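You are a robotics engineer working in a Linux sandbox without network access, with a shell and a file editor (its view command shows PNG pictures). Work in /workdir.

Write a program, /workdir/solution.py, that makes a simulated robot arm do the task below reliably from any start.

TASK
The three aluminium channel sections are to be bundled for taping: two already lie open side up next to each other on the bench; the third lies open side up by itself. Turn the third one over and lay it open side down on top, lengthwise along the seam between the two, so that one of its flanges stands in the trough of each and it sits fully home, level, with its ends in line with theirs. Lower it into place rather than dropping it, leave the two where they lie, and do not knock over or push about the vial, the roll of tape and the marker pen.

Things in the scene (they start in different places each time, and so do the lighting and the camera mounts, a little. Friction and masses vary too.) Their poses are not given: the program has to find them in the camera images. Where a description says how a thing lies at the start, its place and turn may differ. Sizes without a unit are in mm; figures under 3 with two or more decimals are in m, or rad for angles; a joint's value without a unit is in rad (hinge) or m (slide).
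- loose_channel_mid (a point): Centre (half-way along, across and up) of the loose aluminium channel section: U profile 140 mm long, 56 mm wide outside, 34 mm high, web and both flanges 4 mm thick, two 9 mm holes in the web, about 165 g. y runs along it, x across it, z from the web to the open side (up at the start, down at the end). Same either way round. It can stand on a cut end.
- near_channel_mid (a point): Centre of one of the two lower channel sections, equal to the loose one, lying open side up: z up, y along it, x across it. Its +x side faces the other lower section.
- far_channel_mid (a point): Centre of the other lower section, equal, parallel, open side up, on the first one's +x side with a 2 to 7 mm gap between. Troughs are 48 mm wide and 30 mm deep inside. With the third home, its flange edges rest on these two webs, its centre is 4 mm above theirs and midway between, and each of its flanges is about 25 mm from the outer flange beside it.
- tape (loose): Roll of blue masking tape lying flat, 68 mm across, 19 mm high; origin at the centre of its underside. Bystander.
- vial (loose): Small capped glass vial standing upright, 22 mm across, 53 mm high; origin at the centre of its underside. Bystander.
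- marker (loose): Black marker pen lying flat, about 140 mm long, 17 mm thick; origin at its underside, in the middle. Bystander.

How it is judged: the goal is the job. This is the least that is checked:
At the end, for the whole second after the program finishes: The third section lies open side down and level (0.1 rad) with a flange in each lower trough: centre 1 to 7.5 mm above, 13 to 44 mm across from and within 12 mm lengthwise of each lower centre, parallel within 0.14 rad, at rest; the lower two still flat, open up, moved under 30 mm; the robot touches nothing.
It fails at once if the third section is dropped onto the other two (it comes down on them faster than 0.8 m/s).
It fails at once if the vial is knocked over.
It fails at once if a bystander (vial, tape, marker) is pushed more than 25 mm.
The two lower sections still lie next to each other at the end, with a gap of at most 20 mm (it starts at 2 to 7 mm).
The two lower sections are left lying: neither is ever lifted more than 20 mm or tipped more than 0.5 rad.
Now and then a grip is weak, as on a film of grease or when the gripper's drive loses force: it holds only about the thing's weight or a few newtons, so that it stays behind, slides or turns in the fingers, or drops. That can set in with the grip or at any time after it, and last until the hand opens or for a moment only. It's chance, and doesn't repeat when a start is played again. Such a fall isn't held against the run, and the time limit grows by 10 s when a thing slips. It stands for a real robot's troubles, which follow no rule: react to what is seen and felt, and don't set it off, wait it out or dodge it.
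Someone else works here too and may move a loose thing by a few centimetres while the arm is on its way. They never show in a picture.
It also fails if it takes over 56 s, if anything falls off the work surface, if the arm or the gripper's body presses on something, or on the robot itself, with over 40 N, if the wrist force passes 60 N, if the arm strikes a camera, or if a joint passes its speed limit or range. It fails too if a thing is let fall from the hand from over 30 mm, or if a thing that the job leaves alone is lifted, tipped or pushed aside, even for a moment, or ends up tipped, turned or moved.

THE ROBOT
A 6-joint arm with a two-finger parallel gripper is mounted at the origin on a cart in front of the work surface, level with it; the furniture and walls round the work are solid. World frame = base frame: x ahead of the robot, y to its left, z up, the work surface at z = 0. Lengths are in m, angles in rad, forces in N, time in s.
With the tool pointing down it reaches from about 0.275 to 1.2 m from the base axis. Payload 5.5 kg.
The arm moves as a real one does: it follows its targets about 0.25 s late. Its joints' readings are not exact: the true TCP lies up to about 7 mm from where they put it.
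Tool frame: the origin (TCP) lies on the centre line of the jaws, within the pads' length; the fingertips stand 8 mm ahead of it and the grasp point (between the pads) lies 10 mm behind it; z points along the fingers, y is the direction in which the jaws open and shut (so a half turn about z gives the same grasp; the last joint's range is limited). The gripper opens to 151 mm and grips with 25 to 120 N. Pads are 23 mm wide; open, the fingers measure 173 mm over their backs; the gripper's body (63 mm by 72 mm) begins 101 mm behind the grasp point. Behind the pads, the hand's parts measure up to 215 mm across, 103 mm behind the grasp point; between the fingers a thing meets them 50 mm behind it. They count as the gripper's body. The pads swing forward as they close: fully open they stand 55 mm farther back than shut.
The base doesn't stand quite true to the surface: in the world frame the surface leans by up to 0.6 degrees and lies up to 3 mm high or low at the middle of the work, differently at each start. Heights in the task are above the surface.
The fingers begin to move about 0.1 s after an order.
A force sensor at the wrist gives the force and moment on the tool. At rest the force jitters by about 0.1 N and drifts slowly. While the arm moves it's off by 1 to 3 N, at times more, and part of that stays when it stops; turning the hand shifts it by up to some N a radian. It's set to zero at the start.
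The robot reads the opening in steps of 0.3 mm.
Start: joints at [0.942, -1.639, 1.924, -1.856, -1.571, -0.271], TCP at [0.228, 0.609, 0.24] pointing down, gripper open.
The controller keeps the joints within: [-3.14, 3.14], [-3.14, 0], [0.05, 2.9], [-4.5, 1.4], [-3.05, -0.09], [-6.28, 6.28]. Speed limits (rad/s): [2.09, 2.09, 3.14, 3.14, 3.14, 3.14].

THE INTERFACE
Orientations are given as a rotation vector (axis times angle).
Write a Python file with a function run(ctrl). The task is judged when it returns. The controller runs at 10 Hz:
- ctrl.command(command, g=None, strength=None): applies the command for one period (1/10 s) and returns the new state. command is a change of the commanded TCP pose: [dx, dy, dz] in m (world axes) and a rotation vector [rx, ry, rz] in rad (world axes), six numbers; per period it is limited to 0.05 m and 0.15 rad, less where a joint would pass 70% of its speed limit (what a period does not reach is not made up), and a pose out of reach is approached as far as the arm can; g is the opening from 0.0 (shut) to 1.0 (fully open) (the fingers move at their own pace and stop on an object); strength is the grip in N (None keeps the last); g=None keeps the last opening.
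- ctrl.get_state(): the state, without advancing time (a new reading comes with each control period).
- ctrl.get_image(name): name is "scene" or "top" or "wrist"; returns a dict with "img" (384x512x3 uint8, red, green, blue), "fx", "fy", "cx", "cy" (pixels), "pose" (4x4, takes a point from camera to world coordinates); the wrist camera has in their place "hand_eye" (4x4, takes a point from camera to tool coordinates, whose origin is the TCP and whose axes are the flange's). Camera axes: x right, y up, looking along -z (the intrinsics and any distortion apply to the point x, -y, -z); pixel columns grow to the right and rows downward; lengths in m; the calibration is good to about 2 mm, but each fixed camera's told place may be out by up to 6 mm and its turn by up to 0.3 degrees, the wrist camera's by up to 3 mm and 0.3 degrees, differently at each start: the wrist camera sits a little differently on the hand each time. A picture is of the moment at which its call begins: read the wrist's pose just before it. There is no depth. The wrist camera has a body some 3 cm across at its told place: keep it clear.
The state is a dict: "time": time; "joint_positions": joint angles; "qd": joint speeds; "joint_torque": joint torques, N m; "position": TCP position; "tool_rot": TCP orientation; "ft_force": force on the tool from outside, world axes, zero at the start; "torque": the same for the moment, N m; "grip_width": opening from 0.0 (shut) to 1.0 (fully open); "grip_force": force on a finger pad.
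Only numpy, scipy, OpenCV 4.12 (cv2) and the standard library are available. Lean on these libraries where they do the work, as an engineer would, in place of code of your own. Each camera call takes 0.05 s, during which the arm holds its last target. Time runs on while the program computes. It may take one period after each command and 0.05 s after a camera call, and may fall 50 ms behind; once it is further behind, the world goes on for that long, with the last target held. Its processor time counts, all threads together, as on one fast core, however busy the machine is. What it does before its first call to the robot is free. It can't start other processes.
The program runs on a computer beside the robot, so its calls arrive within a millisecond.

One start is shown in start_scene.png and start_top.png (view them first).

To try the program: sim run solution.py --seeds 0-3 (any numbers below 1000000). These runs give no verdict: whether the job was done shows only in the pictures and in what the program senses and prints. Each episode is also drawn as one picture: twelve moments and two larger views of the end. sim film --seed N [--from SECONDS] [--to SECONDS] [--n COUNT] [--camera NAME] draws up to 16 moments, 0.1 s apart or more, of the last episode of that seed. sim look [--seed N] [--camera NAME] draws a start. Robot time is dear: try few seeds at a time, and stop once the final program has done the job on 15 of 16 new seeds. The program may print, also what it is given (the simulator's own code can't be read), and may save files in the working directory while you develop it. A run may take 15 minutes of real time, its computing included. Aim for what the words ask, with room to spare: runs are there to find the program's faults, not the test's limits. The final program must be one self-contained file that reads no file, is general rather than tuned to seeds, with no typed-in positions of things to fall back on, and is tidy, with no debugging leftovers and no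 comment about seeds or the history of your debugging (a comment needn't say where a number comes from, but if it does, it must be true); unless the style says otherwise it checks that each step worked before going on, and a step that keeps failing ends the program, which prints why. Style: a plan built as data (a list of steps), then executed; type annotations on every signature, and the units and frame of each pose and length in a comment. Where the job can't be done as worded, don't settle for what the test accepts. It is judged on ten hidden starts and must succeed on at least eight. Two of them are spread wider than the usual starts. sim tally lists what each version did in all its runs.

```bash
cd /workdir; ls -la; sim --help; nproc; python3 -c "import sys;print(sys.version)"
```

View /workdir/start_scene.png

View /workdir/start_top.png

```text
total 596
drwxr-xr-x  3 agent agent   4096 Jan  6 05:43 .
drwxr-xr-x 23 root  root    4096 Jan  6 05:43 ..
drwxr-xr-x  2 agent agent   4096 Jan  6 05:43 pics
-rw-r--r--  1 agent agent 308653 Jan  1  1970 start_scene.png
-rw-r--r--  1 agent agent 284696 Jan  1  1970 start_top.png
usage: sim [-h] {run,look,film,tally} ...

positional arguments:
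  {run,look,film,tally}

options:
  -h, --help            show this help message and exit
4
3.13.15 (main, Aug  5 2026, 12:25:43) [GCC 15.3.0]
```

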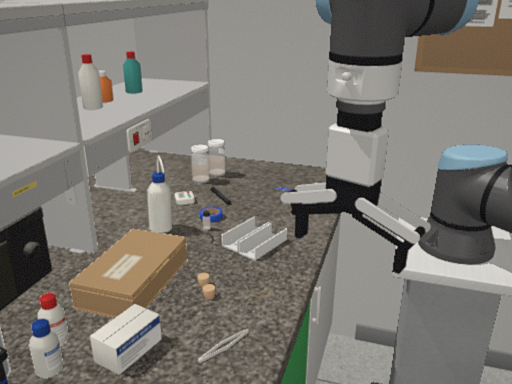

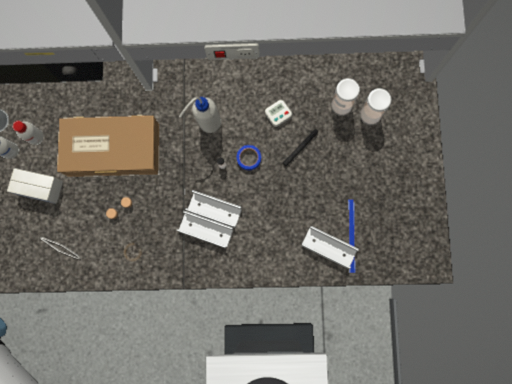

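```bash
cd /workdir; for c in run look film tally; do sim $c --help; done; ls pics; sim tally
```

```text
usage: sim run [-h] [--seeds SEEDS] [--film] program

positional arguments:
  program

options:
  -h, --help     show this help message and exit
  --seeds SEEDS
  --film
usage: sim look [-h] [--seed SEED] [--camera CAMERA]

options:
  -h, --help       show this help message and exit
  --seed SEED
  --camera CAMERA
usage: sim film [-h] [--seed SEED] [--from START] [--to STOP] [--n N]
                [--camera CAMERA]

options:
  -h, --help       show this help message and exit
  --seed SEED
  --from START
  --to STOP
  --n N
  --camera CAMERA
usage: sim tally [-h] [program]

positional arguments:
  program

options:
  -h, --help  show this help message and exit
no runs yet
```

```bash
cd /workdir; for s in 0 1 2 3 4 5 6 7; do sim look --seed $s --camera top; done; sim look --seed 0 --camera wrist; sim look --seed 0; ls pics
```

```text
picture: /workdir/pics/look_1.png
picture: /workdir/pics/look_2.png
picture: /workdir/pics/look_3.png
picture: /workdir/pics/look_4.png
picture: /workdir/pics/look_5.png
picture: /workdir/pics/look_6.png
picture: /workdir/pics/look_7.png
picture: /workdir/pics/look_8.png
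picture: /workdir/pics/look_9.png
picture: /workdir/pics/look_10.png
look_1.png
look_10.png
look_2.png
look_3.png
look_4.png
look_5.png
look_6.png
look_7.png
look_8.png
look_9.png
```

```bash
cd /workdir; python3 -c "
import cv2,numpy as np
im=[cv2.imread(f'pics/look_{i}.png') for i in range(1,11)]
print([i.shape for i in im])
im=[cv2.resize(i,(512,384)) for i in im]
im+= [im[0]*0]*2
cv2.imwrite('m.png',np.vstack([np.hstack(im[i:i+3]) for i in range(0,12,3)]))"
```

View /workdir/m.png

```text
[(384, 512, 3), (384, 512, 3), (384, 512, 3), (384, 512, 3), (384, 512, 3), (384, 512, 3), (384, 512, 3), (384, 512, 3), (384, 512, 3), (384, 512, 3)]
```

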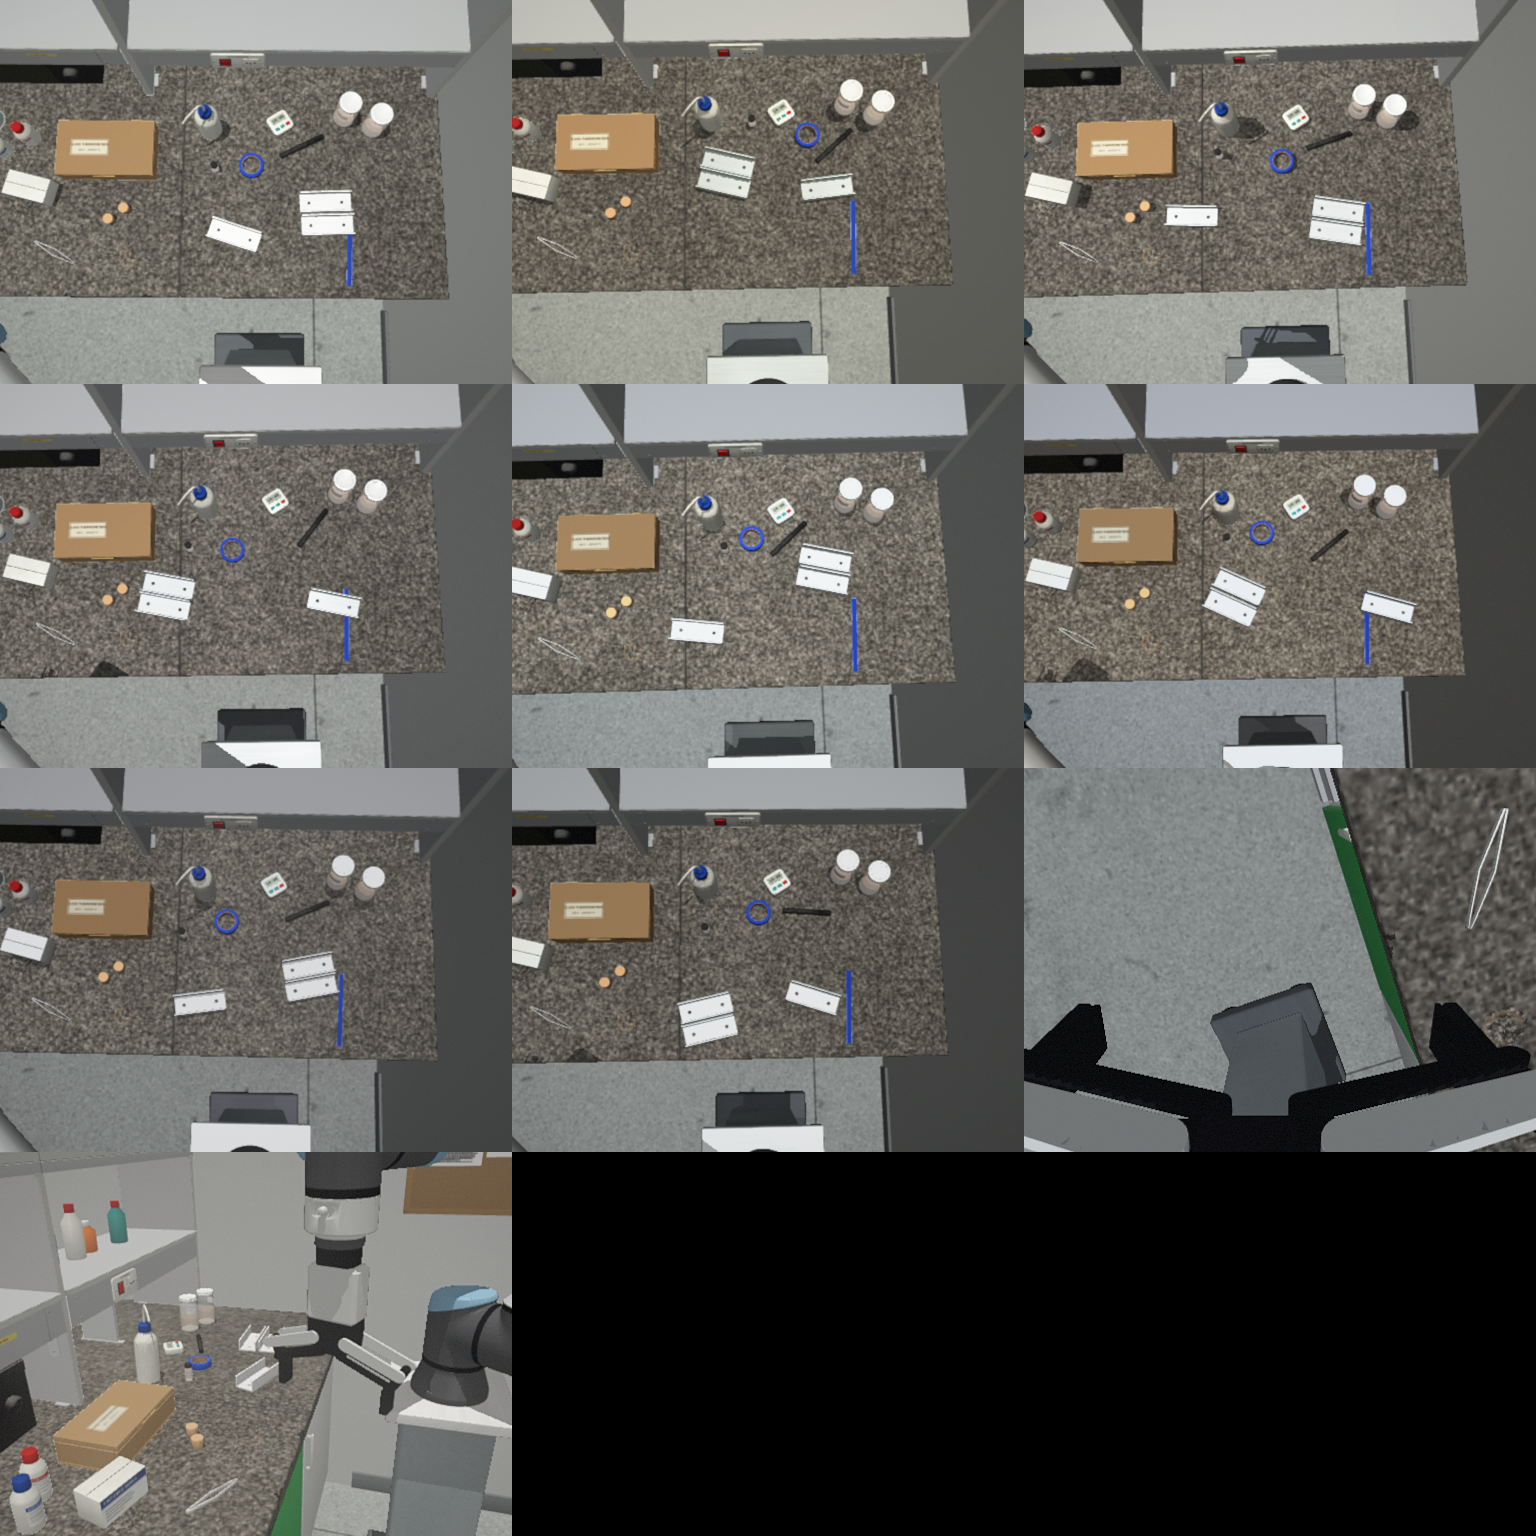

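```bash
cd /workdir; mkdir -p data; cat > probe.py <<'E'
import numpy as np, cv2, pickle, time
from scipy.spatial.transform import Rotation as R
np.set_printoptions(precision=4,suppress=True)
def run(ctrl):
    D=[]
    def snap(n):
        s=ctrl.get_state(); im=ctrl.get_image(n); D.append((n,s,im)); return im
    s=ctrl.get_state(); print(s)
    for n in ('top','scene','wrist'):
        im=snap(n); print(n,{k:v for k,v in im.items() if k!='img'})
    p=np.array(s['position']); r=R.from_rotvec(s['tool_rot'])
    print(r.as_matrix())
    def go(P,Rr,n,g=None):
        nonlocal p,r
        dp=(np.array(P)-p)/n; dr=(Rr*r.inv()).as_rotvec()/n
        for i in range(n): st=ctrl.command(list(dp)+list(dr),g); D.append(('s',st,None))
        for i in range(6): st=ctrl.command([0]*6,g); D.append(('s',st,None))
        p=np.array(P); r=Rr
        print(st['time'],st['position'],st['joint_positions'],st['ft_force'],st['grip_width'])
    r0=r
    go([0.5,0.15,0.28],r0,25); snap('wrist'); snap('scene')
    go([0.5,-0.15,0.28],r0,15); snap('wrist')
    for g in (0.8,0.6,0.45,0.3,0.0):
        go(p,r0,4,g); snap('wrist'); snap('scene')
    go([0.45,0,0.28],R.from_rotvec([0,-0.7,0])*r0,15); snap('wrist'); snap('scene'); snap('top')
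    pickle.dump(D,open('data/probe.pkl','wb'))
E
sim run probe.py --seeds 0
```

```text
seed 0: ran (14.55 s)
  peaks (forces smoothed over 0.04 s; joint_speed as a share of its limit): {'wrist_N': 1.36, 'joint_speed': 0.4}
  printed:
    {'time': 0.0, 'joint_positions': array([ 0.942 , -1.6387,  1.9242, -1.8563, -1.5708, -0.271 ]), 'qd': array([ 0.0008, -0.0003, -0.0011, -0.0009, -0.0011, -0.0002]), 'joint_torque': array([  0.0213, -41.0096, -46.9894,  -4.518 ,  -0.0169,   0.0099]), 'position': array([0.2276, 0.6088, 0.24  ]), 'tool_rot': array([ 2.5813,  1.7907, -0.    ]), 'ft_force': array([0., 0., 0.]), 'torque': array([-0.    , -0.0005,  0.0003]), 'grip_force': 0.0, 'grip_width': 0.9990716180371354}
    top {'fx': 492.17468261701197, 'fy': 492.17468261701197, 'cx': 257.8697983211793, 'cy': 202.1628608215586, 'pose': array([[ 0.0026,  0.9862, -0.1658,  0.3631],
           [-1.    ,  0.002 , -0.0037,  0.004 ],
           [-0.0033,  0.1658,  0.9862,  1.3442],
           [ 0.    ,  0.    ,  0.    ,  1.    ]])}
    scene {'fx': 492.2445059273365, 'fy': 492.2445059273365, 'cx': 247.26541416228247, 'cy': 197.89663440866136, 'pose': array([[-0.9564,  0.0994, -0.2745,  0.1501],
           [-0.291 , -0.4003,  0.8689,  1.2316],
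           [-0.0235,  0.911 ,  0.4118,  0.6348],
           [ 0.    ,  0.    ,  0.    ,  1.    ]])}
    wrist {'fx': 410.54840271018514, 'fy': 410.54840271018514, 'cx': 259.67875117798127, 'cy': 188.9243374314001, 'hand_eye': array([[-0.0011,  0.9404,  0.3402,  0.0926],
           [ 1.    ,  0.0007,  0.0011,  0.0085],
           [ 0.0008,  0.3402, -0.9404, -0.2162],
           [ 0.    ,  0.    ,  0.    ,  1.    ]])}
    [[ 0.3502  0.9367 -0.    ]
     [ 0.9367 -0.3502 -0.    ]
     [-0.     -0.     -1.    ]]
    3.25 [0.4996 0.1507 0.2799] [-0.0469 -1.8887  2.0498 -1.7318 -1.5708 -1.2598] [ 0.1806 -0.1194 -0.0939] 0.9990716180371354
    5.45 [ 0.5    -0.1492  0.28  ] [-0.63   -1.8887  2.0497 -1.7317 -1.5708 -1.8429] [-0.2678  0.0608 -0.0301] 0.9990716180371354
    6.5 [ 0.5  -0.15  0.28] [-0.6313 -1.8884  2.0495 -1.7318 -1.5708 -1.8443] [-0.0284  0.267  -0.2625] 0.7992572944297083
    7.6 [ 0.5  -0.15  0.28] [-0.6313 -1.8884  2.0495 -1.7318 -1.5708 -1.8443] [-0.1833  0.1307 -0.2496] 0.5994429708222813
    8.7 [ 0.5  -0.15  0.28] [-0.6313 -1.8884  2.0495 -1.7318 -1.5708 -1.8443] [-0.0296  0.192  -0.2705] 0.4495822281167109
    9.8 [ 0.5  -0.15  0.28] [-0.6313 -1.8884  2.0495 -1.7318 -1.5708 -1.8443] [-0.1277  0.2392 -0.2933] 0.29972148541114063
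    10.9 [ 0.5  -0.15  0.28] [-0.6312 -1.8884  2.0495 -1.7318 -1.5708 -1.8443] [-0.1008  0.2084 -0.0715] -0.0
    13.1 [ 0.4499 -0.0003  0.2801] [-1.074  -2.7728  2.5365 -1.7149 -0.9702 -2.1678] [ 0.1667  0.1131 -0.0957] -0.0
seed 0 drawn, picture: /workdir/pics/film_1_0.png
1 run
```

```bash
cd /workdir; python3 -c "
import cv2,numpy as np,pickle
D=pickle.load(open('data/probe.pkl','rb'))
im=[d[2]['img'][:,:,::-1] for d in D if d[2] is not None][3:]
print(len(im), [d[2].keys() for d in D if d[2] is not None][:3])
im+= [im[0]*0]*(16-len(im))
cv2.imwrite('m.png',np.vstack([np.hstack(im[i:i+4]) for i in range(0,16,4)]))
for n,s,_ in D:
  if n=='s': print(round(s['time'],2),s['position'].round(4),s['ft_force'].round(2),round(s['grip_width'],3))
" | head -90
```

View /workdir/m.png

View /workdir/pics/film_1_0.png

```text
16 [dict_keys(['img', 'fx', 'fy', 'cx', 'cy', 'pose']), dict_keys(['img', 'fx', 'fy', 'cx', 'cy', 'pose']), dict_keys(['img', 'fx', 'fy', 'cx', 'cy', 'hand_eye'])]
0.25 [0.2281 0.6082 0.2401] [-0.61  1.26 -0.29] 0.999
0.35 [0.2316 0.6023 0.2405] [-0.91  2.59  0.67] 0.999
0.45 [0.2386 0.5909 0.2417] [-0.23  0.9   0.52] 0.999
0.55 [0.2477 0.576  0.243 ] [-0.57  1.04 -1.62] 0.999
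0.65 [0.2578 0.5594 0.2445] [-0.65  1.78  0.19] 0.999
0.75 [0.2684 0.5419 0.2462] [-2.1  -0.72  0.63] 0.999
0.85 [0.2792 0.524  0.2478] [ 0.2  -1.08  0.2 ] 0.999
0.95 [0.29   0.5058 0.2493] [-0.84 -0.86 -0.98] 0.999
1.05 [0.3009 0.4875 0.2509] [-0.22  0.49  0.13] 0.999
1.15 [0.3118 0.4692 0.2525] [ 0.53  0.26 -0.22] 0.999
1.25 [0.3226 0.4509 0.254 ] [-0.59  0.19  0.05] 0.999
1.35 [0.3335 0.4325 0.2556] [-0.84  1.19 -1.85] 0.999
1.45 [0.3444 0.4142 0.2572] [-0.2  -1.13 -0.26] 0.999
1.55 [0.3553 0.3959 0.2588] [-0.47  1.1   0.07] 0.999
1.65 [0.3662 0.3776 0.2603] [0.43 1.17 0.82] 0.999
1.75 [0.377  0.3593 0.2619] [-0.19  1.28 -0.76] 0.999
1.85 [0.3879 0.341  0.2635] [ 0.6  -0.17 -0.73] 0.999
1.95 [0.3988 0.3226 0.2651] [ 1.44  0.36 -0.9 ] 0.999
2.05 [0.4097 0.3043 0.2666] [1.47 0.51 0.05] 0.999
2.15 [0.4205 0.286  0.2682] [-0.96  1.19 -0.82] 0.999
2.25 [0.4314 0.2677 0.2698] [0.3  0.12 0.99] 0.999
2.35 [0.4423 0.2494 0.2714] [ 0.04  0.23 -1.03] 0.999
2.45 [0.4532 0.2311 0.273 ] [-0.37  1.23 -0.58] 0.999
2.55 [0.464  0.2128 0.2746] [-0.34  0.22 -0.14] 0.999
2.65 [0.4749 0.1944 0.2762] [ 0.33  0.09 -0.05] 0.999
2.75 [0.4854 0.1767 0.2778] [ 1.27  0.18 -1.29] 0.999
2.85 [0.4926 0.164  0.2789] [ 0.75 -1.81  0.45] 0.999
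2.95 [0.4964 0.1569 0.2794] [ 0.81 -0.21  0.41] 0.999
3.05 [0.4983 0.1533 0.2797] [ 0.31 -0.35  0.07] 0.999
3.15 [0.4992 0.1516 0.2799] [ 0.34 -0.06 -0.68] 0.999
3.25 [0.4996 0.1507 0.2799] [ 0.18 -0.12 -0.09] 0.999
3.45 [0.4999 0.1495 0.28  ] [-0.45  1.39  0.27] 0.999
3.55 [0.5001 0.143  0.28  ] [ 0.03  0.86 -1.05] 0.999
3.65 [0.5003 0.1304 0.28  ] [-0.83  0.84 -0.95] 0.999
3.75 [0.5005 0.1141 0.2801] [-0.27  0.74 -0.63] 0.999
3.85 [0.5007 0.096  0.2801] [0.76 0.04 0.27] 0.999
3.95 [0.5008 0.0768 0.28  ] [-0.24  0.93 -0.74] 0.999
4.05 [0.5009 0.0572 0.2801] [0.11 0.29 0.11] 0.999
4.15 [0.5009 0.0375 0.2801] [ 0.3  -0.71 -0.57] 0.999
4.25 [0.5009 0.0176 0.28  ] [ 0.17 -0.96  0.69] 0.999
4.35 [ 0.501  -0.0023  0.2801] [-0.08 -0.73 -1.5 ] 0.999
4.45 [ 0.501  -0.0223  0.28  ] [ 0.6   0.9  -1.22] 0.999
4.55 [ 0.501  -0.0422  0.28  ] [ 0.94  1.55 -1.31] 0.999
4.65 [ 0.501  -0.0622  0.28  ] [ 0.56 -0.04 -0.77] 0.999
4.75 [ 0.501  -0.0822  0.28  ] [-0.74 -1.12  0.52] 0.999
4.85 [ 0.501  -0.1021  0.28  ] [ 0.09 -0.85 -0.75] 0.999
4.95 [ 0.5009 -0.1215  0.2801] [ 0.36 -0.9  -0.25] 0.999
5.05 [ 0.5006 -0.1351  0.28  ] [-0.04 -1.34 -0.38] 0.999
5.15 [ 0.5003 -0.1427  0.28  ] [-1.52 -1.02 -1.06] 0.999
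5.25 [ 0.5002 -0.1465  0.28  ] [-0.31 -1.13  0.13] 0.999
5.35 [ 0.5001 -0.1483  0.28  ] [-0.09  0.26  0.1 ] 0.999
5.45 [ 0.5    -0.1492  0.28  ] [-0.27  0.06 -0.03] 0.999
5.6 [ 0.5    -0.1498  0.28  ] [-0.25  0.02 -0.25] 0.999
5.7 [ 0.5    -0.1499  0.28  ] [-0.25  0.17 -0.26] 0.934
5.8 [ 0.5    -0.1499  0.28  ] [-0.14  0.19 -0.3 ] 0.842
5.9 [ 0.5    -0.1499  0.28  ] [-0.12  0.09 -0.19] 0.799
6.0 [ 0.5  -0.15  0.28] [ 0.06  0.16 -0.19] 0.799
6.1 [ 0.5  -0.15  0.28] [-0.09  0.27 -0.19] 0.799
6.2 [ 0.5  -0.15  0.28] [-0.09  0.2  -0.23] 0.799
6.3 [ 0.5  -0.15  0.28] [-0.15  0.14 -0.27] 0.799
6.4 [ 0.5  -0.15  0.28] [-0.15  0.09 -0.31] 0.799
6.5 [ 0.5  -0.15  0.28] [-0.03  0.27 -0.26] 0.799
6.7 [ 0.5  -0.15  0.28] [-0.11  0.18 -0.26] 0.799
6.8 [ 0.5  -0.15  0.28] [-0.09  0.17 -0.53] 0.705
6.9 [ 0.5  -0.15  0.28] [-0.29  0.06 -0.27] 0.605
7.0 [ 0.5  -0.15  0.28] [-0.2   0.36 -0.25] 0.599
7.1 [ 0.5  -0.15  0.28] [-0.19  0.29 -0.27] 0.599
7.2 [ 0.5  -0.15  0.28] [-0.17  0.25 -0.33] 0.599
7.3 [ 0.5  -0.15  0.28] [-0.13  0.17 -0.31] 0.599
7.4 [ 0.5  -0.15  0.28] [-0.17  0.12 -0.26] 0.599
7.5 [ 0.5  -0.15  0.28] [-0.16  0.06 -0.26] 0.599
7.6 [ 0.5  -0.15  0.28] [-0.18  0.13 -0.25] 0.599
7.8 [ 0.5  -0.15  0.28] [-0.04  0.25 -0.31] 0.599
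7.9 [ 0.5  -0.15  0.28] [-0.14  0.23 -0.56] 0.505
8.0 [ 0.5  -0.15  0.28] [-0.14  0.24 -0.27] 0.45
8.1 [ 0.5  -0.15  0.28] [ 0.02  0.35 -0.19] 0.45
8.2 [ 0.5  -0.15  0.28] [-0.03  0.14 -0.33] 0.45
8.3 [ 0.5  -0.15  0.28] [ 0.01  0.2  -0.36] 0.45
8.4 [ 0.5  -0.15  0.28] [-0.09  0.06 -0.28] 0.45
8.5 [ 0.5  -0.15  0.28] [-0.02  0.25 -0.28] 0.45
8.6 [ 0.5  -0.15  0.28] [-0.1   0.17 -0.2 ] 0.45
8.7 [ 0.5  -0.15  0.28] [-0.03  0.19 -0.27] 0.45
8.9 [ 0.5  -0.15  0.28] [-0.21  0.18 -0.31] 0.45
9.0 [ 0.5  -0.15  0.28] [-0.11  0.16 -0.36] 0.355
9.1 [ 0.5  -0.15  0.28] [-0.16  0.26 -0.22] 0.3
9.2 [ 0.5  -0.15  0.28] [-0.14  0.11 -0.25] 0.3
9.3 [ 0.5  -0.15  0.28] [-0.11  0.12 -0.19] 0.3
9.4 [ 0.5  -0.15  0.28] [-0.03  0.11 -0.24] 0.3
9.5 [ 0.5  -0.15  0.28] [-0.23  0.12 -0.3 ] 0.3
```

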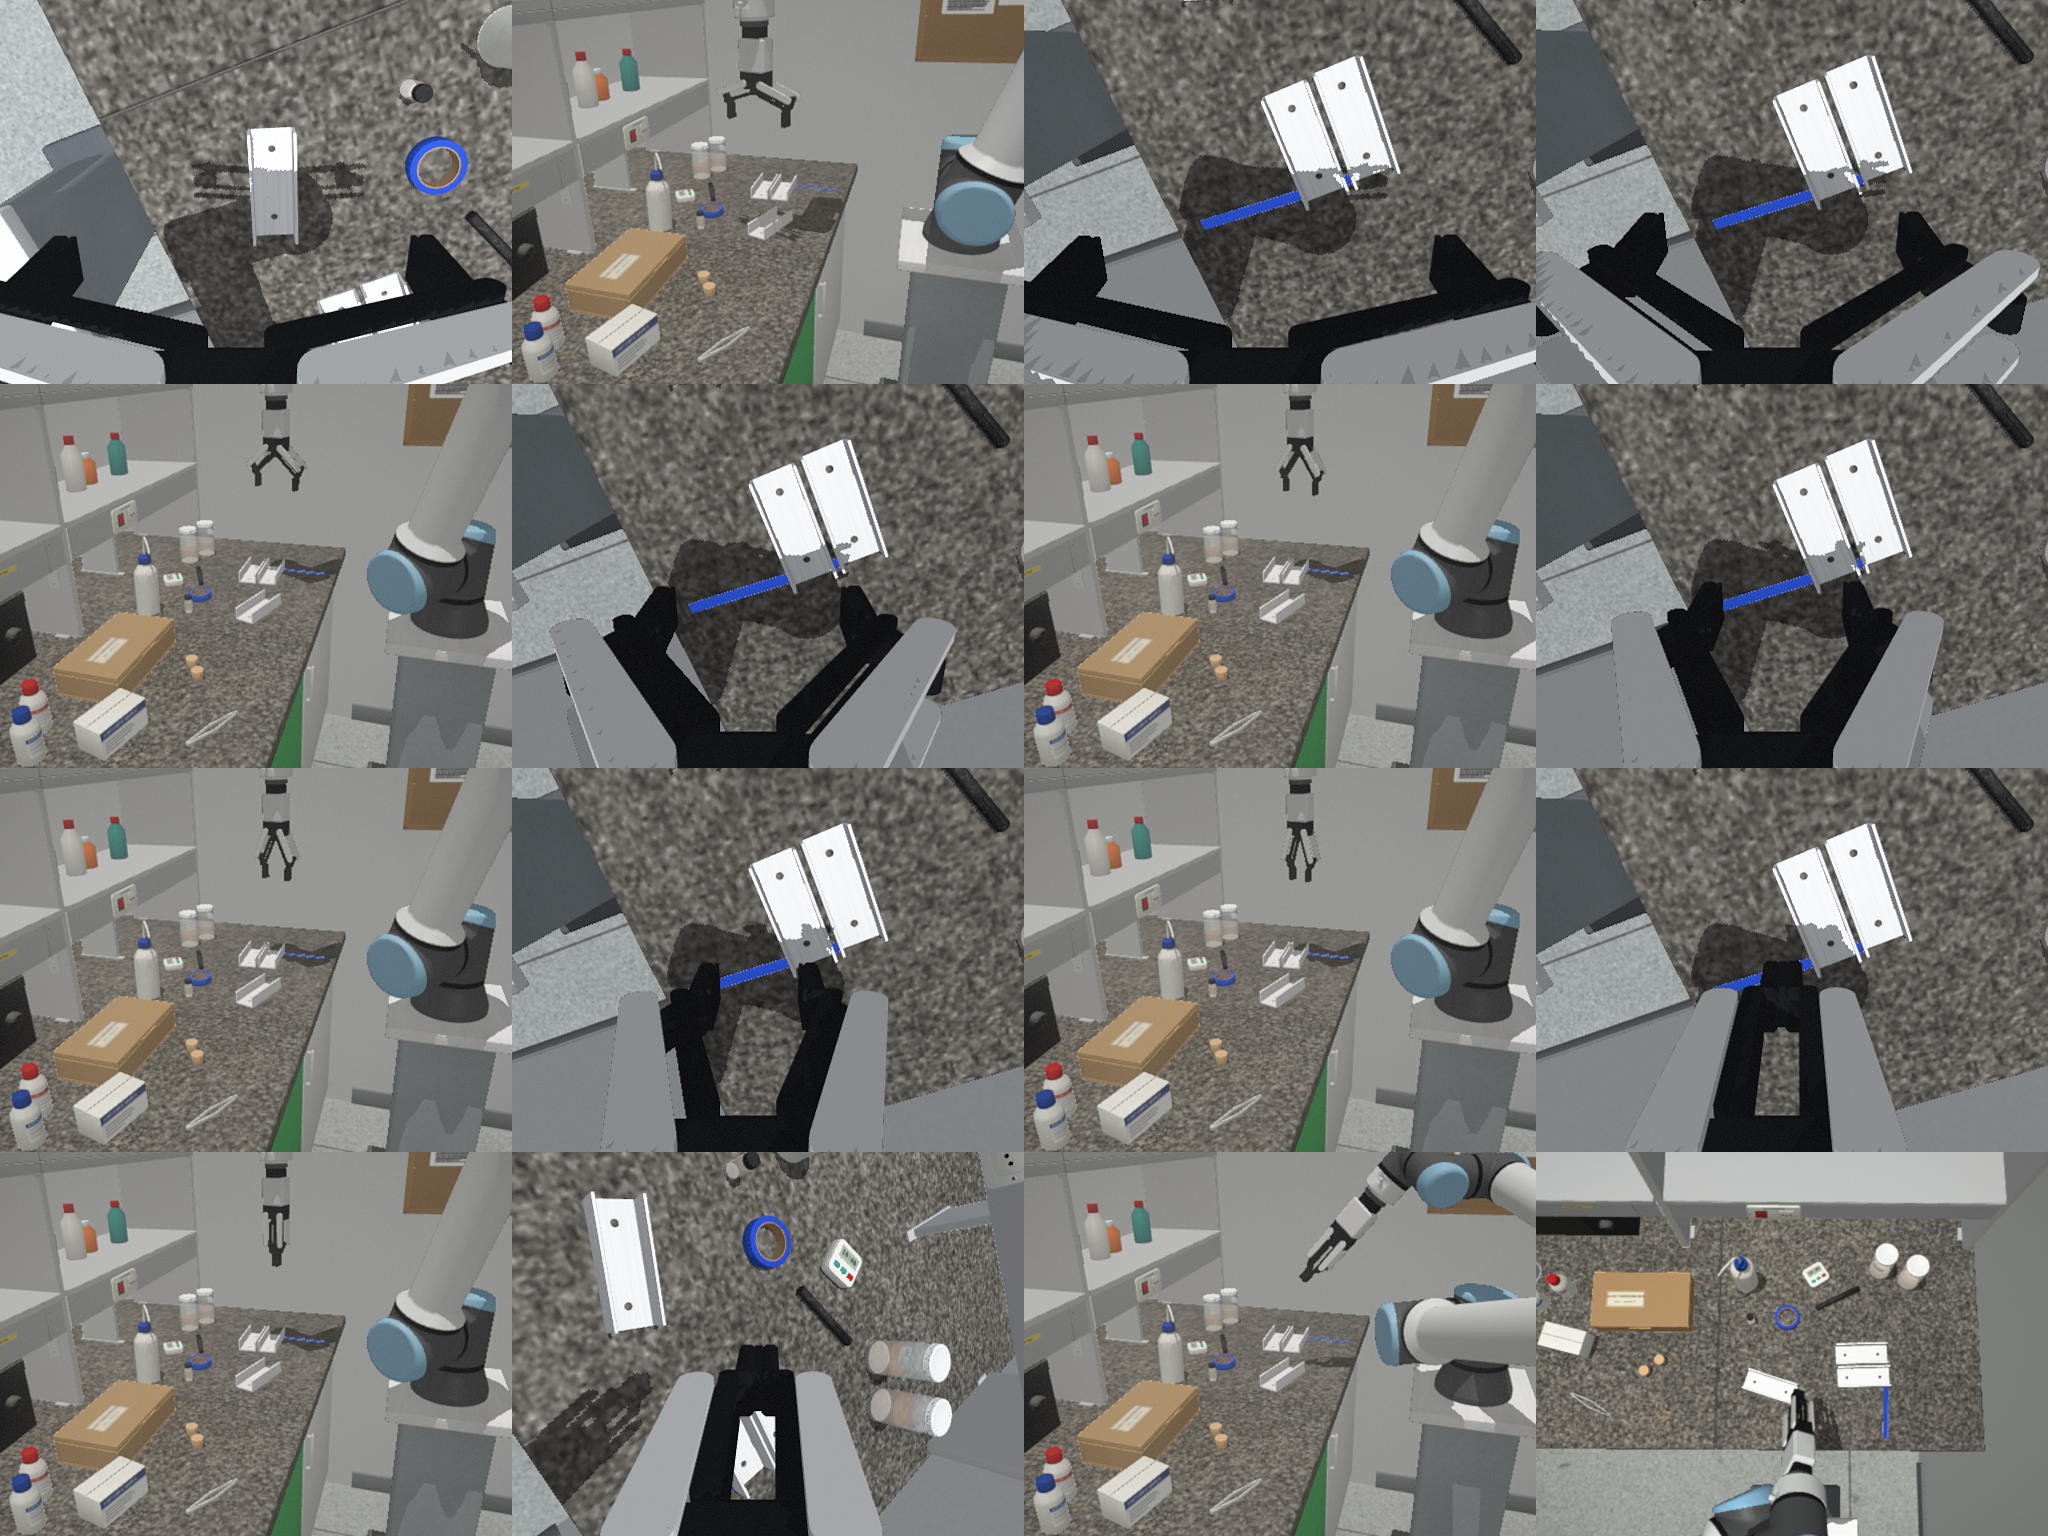

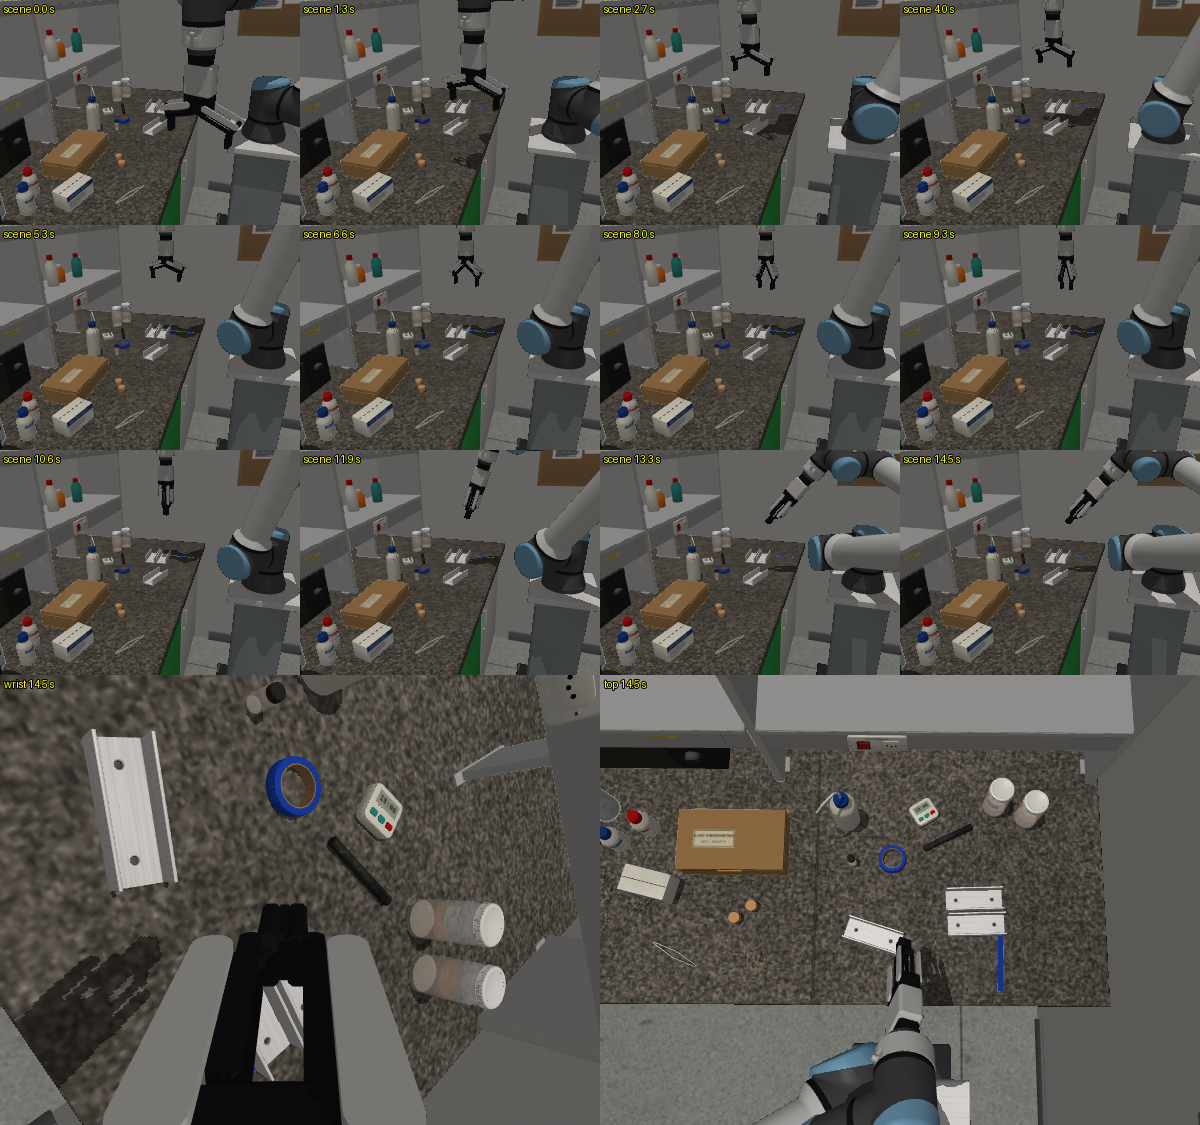

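```bash
cd /workdir; cat > a1.py <<'E'
import cv2,numpy as np,pickle
from scipy.spatial.transform import Rotation as R
np.set_printoptions(precision=4,suppress=True)
D=pickle.load(open('data/probe.pkl','rb'))
def fk(q):
    d=[.1807,0,0,.17415,.11985,.11655];a=[0,-.6127,-.57155,0,0,0];al=[np.pi/2,0,0,np.pi/2,-np.pi/2,0]
    T=np.diag([-1.,-1,1,1])
    for i in range(6):
        c,s,ca,sa=np.cos(q[i]),np.sin(q[i]),np.cos(al[i]),np.sin(al[i])
        T=T@np.array([[c,-s*ca,s*sa,a[i]*c],[s,c*ca,-c*sa,a[i]*s],[0,sa,ca,d[i]],[0,0,0,1]])
    return T
for n,s,im in D[::25]+D[-1:]:
    T=np.eye(4);T[:3,:3]=R.from_rotvec(s['tool_rot']).as_matrix();T[:3,3]=s['position']
    print((np.linalg.inv(fk(s['joint_positions']))@T)[:3].ravel())
I=[d for d in D if d[2] is not None]
im=I[0][2]
# ortho view of top
xs=np.arange(1.05,0.25,-.001);ys=np.arange(.7,-.7,-.001)
X,Y=np.meshgrid(xs,ys,indexing='ij');P=np.stack([X,Y,0*X],-1)
c=(P-im['pose'][:3,3])@im['pose'][:3,:3]
u=im['cx']+im['fx']*c[...,0]/-c[...,2];v=im['cy']+im['fy']*c[...,1]/c[...,2]
o=cv2.remap(im['img'][:,:,::-1],u.astype('f4'),v.astype('f4'),cv2.INTER_CUBIC)
for x in np.arange(.3,1.05,.1): r=int(round((1.05-x)*1000)); o[r,::3]=(0,255,0); cv2.putText(o,f'{x:.1f}',(0,r),0,.5,(0,0,255))
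for y in np.arange(-.6,.7,.1): r=int(round((.7-y)*1000)); o[::3,r]=(0,255,0); cv2.putText(o,f'{y:.1f}',(r,12),0,.5,(0,0,255))
cv2.imwrite('o.png',o)
k=[3,9,11,16]
cv2.imwrite('m.png',np.vstack([np.hstack([cv2.resize(I[j][2]['img'][:,:,::-1],None,fx=2,fy=2,interpolation=cv2.INTER_CUBIC) for j in r]) for r in ([3,10],[14,16])]))
E
python3 a1.py
```

View /workdir/o.png

View /workdir/m.png

```text
[ 0.      1.     -0.      0.     -1.      0.     -0.      0.0004 -0.
  0.      1.      0.2745]
[ 0.      1.      0.     -0.0004 -1.      0.      0.      0.0004  0.
 -0.      1.      0.2745]
[ 0.      1.     -0.     -0.0005 -1.      0.     -0.      0.0001 -0.
  0.      1.      0.2745]
[ 0.      1.     -0.     -0.0005 -1.      0.      0.      0.      0.
  0.      1.      0.2745]
[ 0.      1.      0.     -0.0005 -1.      0.      0.      0.      0.
 -0.      1.      0.2745]
[ 0.      1.     -0.     -0.0004 -1.      0.     -0.     -0.0001 -0.
  0.      1.      0.2745]
[ 0.      1.      0.     -0.0003 -1.      0.      0.     -0.0004  0.
 -0.      1.      0.2747]
```

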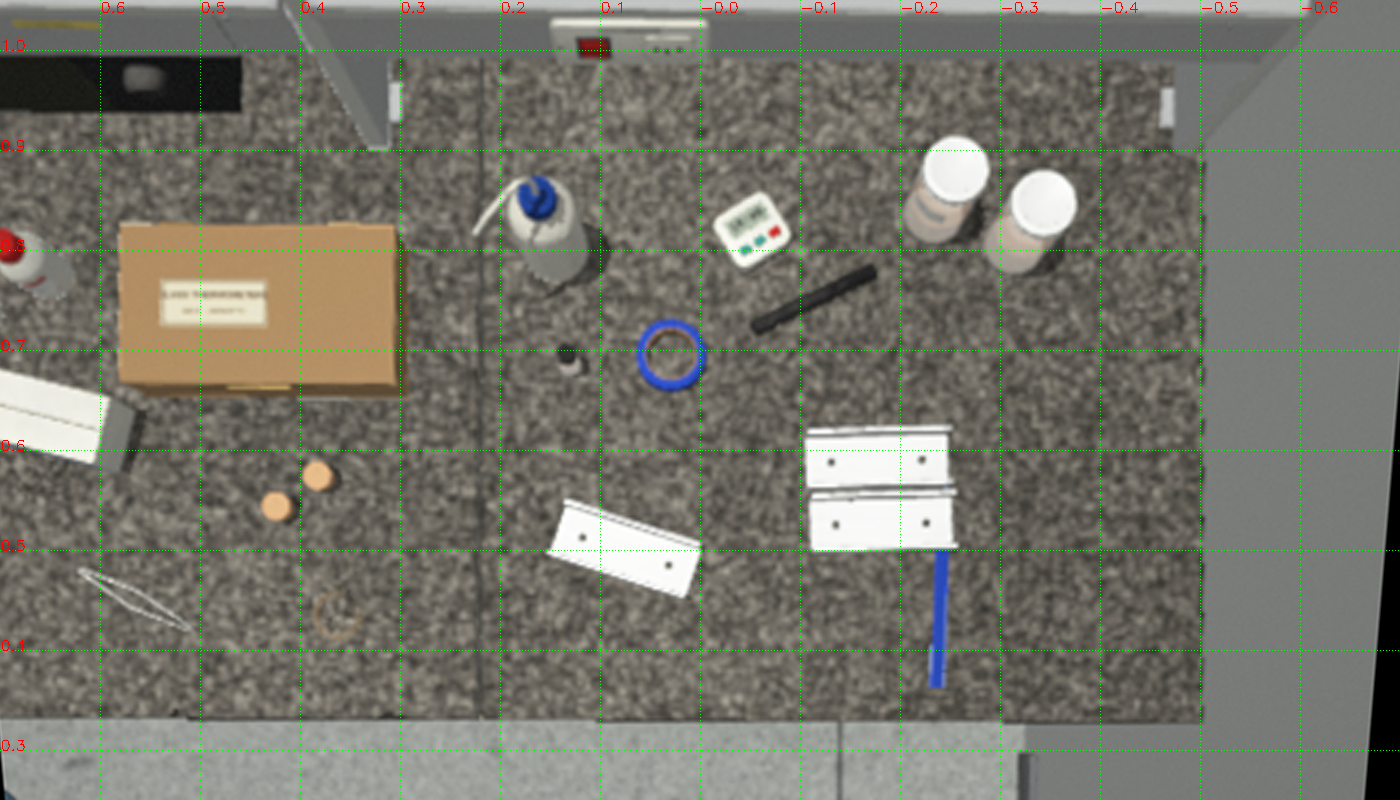

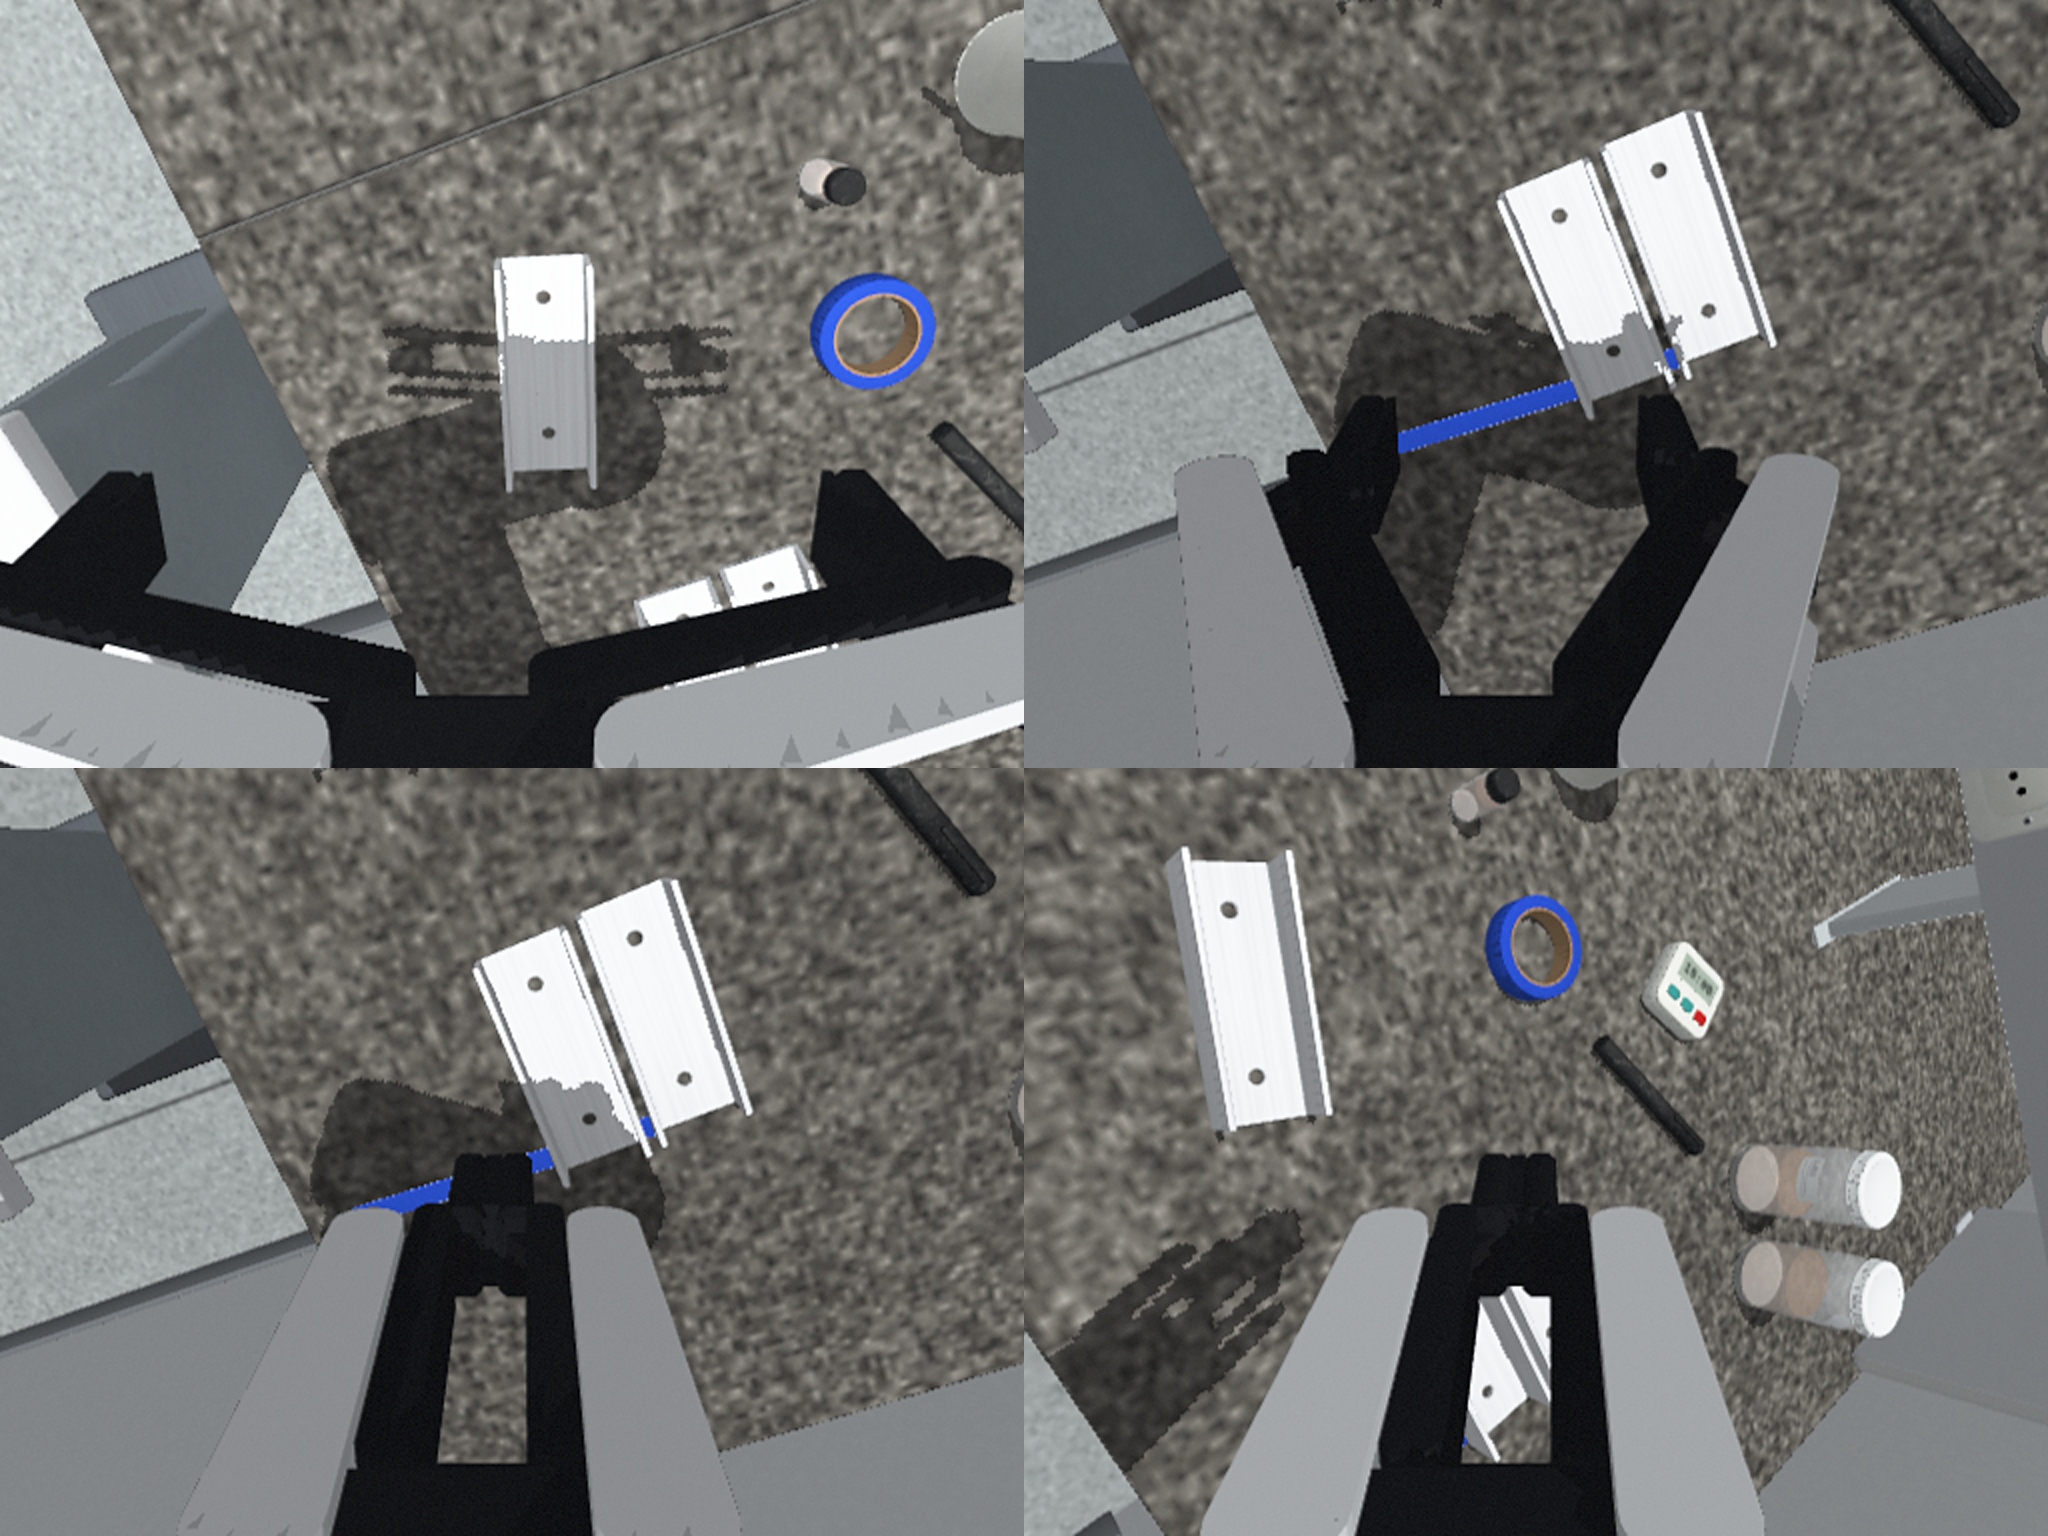

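```bash
cd /workdir; cat > a2.py <<'E'
import cv2,numpy as np,pickle
D=pickle.load(open('data/probe.pkl','rb'))
I=[d[2]['img'] for d in D if d[2] is not None]
ims=[I[3],I[16],I[10],I[17]]+[cv2.imread(f'pics/look_{i}.png')[:,:,::-1] for i in (2,5,7,8)]
out=[]
for im in ims:
    f=cv2.GaussianBlur(im.astype('f4'),(0,0),.8)
    ch=(f[...,2]-f[...,0])/(f.mean(2)+5)
    g=im.mean(2)
    m=np.median(ch[100:250,180:420]); print(m,np.percentile(g[100:250,180:420],[5,50,80]))
    out.append(np.clip((ch-m)*1000+60,0,255).astype('u1'))
cv2.imwrite('m.png',np.vstack([np.hstack(out[i:i+4]) for i in (0,4)]))
print(I[3][200,240:262],I[3][145,245:256])
E
python3 a2.py
```

View /workdir/m.png

```text
-0.07077814 [ 55.98333333 109.66666667 137.        ]
-0.074697115 [ 20.33333333 100.33333333 124.        ]
-0.06062302 [ 20.          92.         143.66666667]
-0.018963289 [ 88.         146.         150.33333333]
-0.16053012 [ 70.          97.66666667 115.        ]
-0.121455565 [ 83.33333333 111.66666667 131.66666667]
-0.099079534 [ 71.66666667  94.33333333 111.        ]
-0.11994599 [ 66.33333333  89.66666667 105.        ]
[[ 69  68  65]
 [ 68  68  64]
 [ 66  66  62]
 [ 65  63  61]
 [ 63  62  59]
 [ 57  56  53]
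 [ 61  60  57]
 [ 73  71  68]
 [ 88  87  84]
 [ 91  88  84]
 [127 128 127]
 [154 157 160]
 [159 161 165]
 [146 149 152]
 [148 152 155]
 [160 163 166]
 [162 164 167]
 [163 166 169]
 [163 166 170]
 [165 168 171]
 [165 168 171]
 [166 168 171]] [[ 94  95  89]
 [ 92  89  84]
 [215 218 221]
 [255 255 255]
 [255 255 255]
 [227 229 233]
 [154 158 162]
 [152 155 158]
 [239 240 243]
 [255 255 255]
 [254 254 254]]
```

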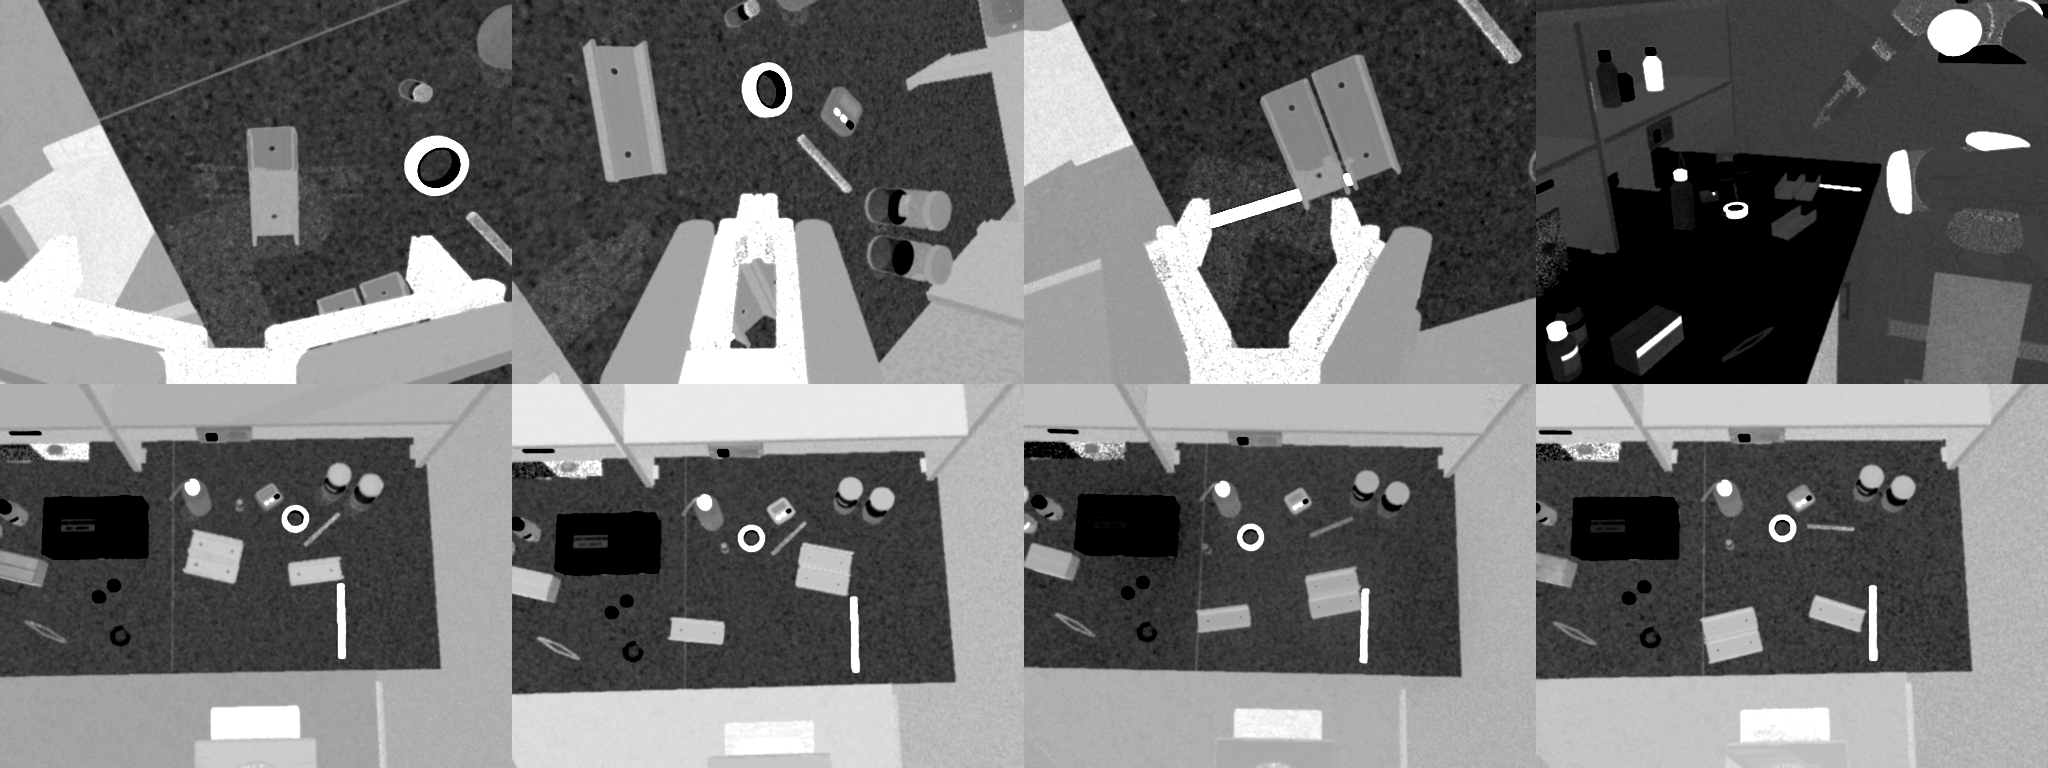

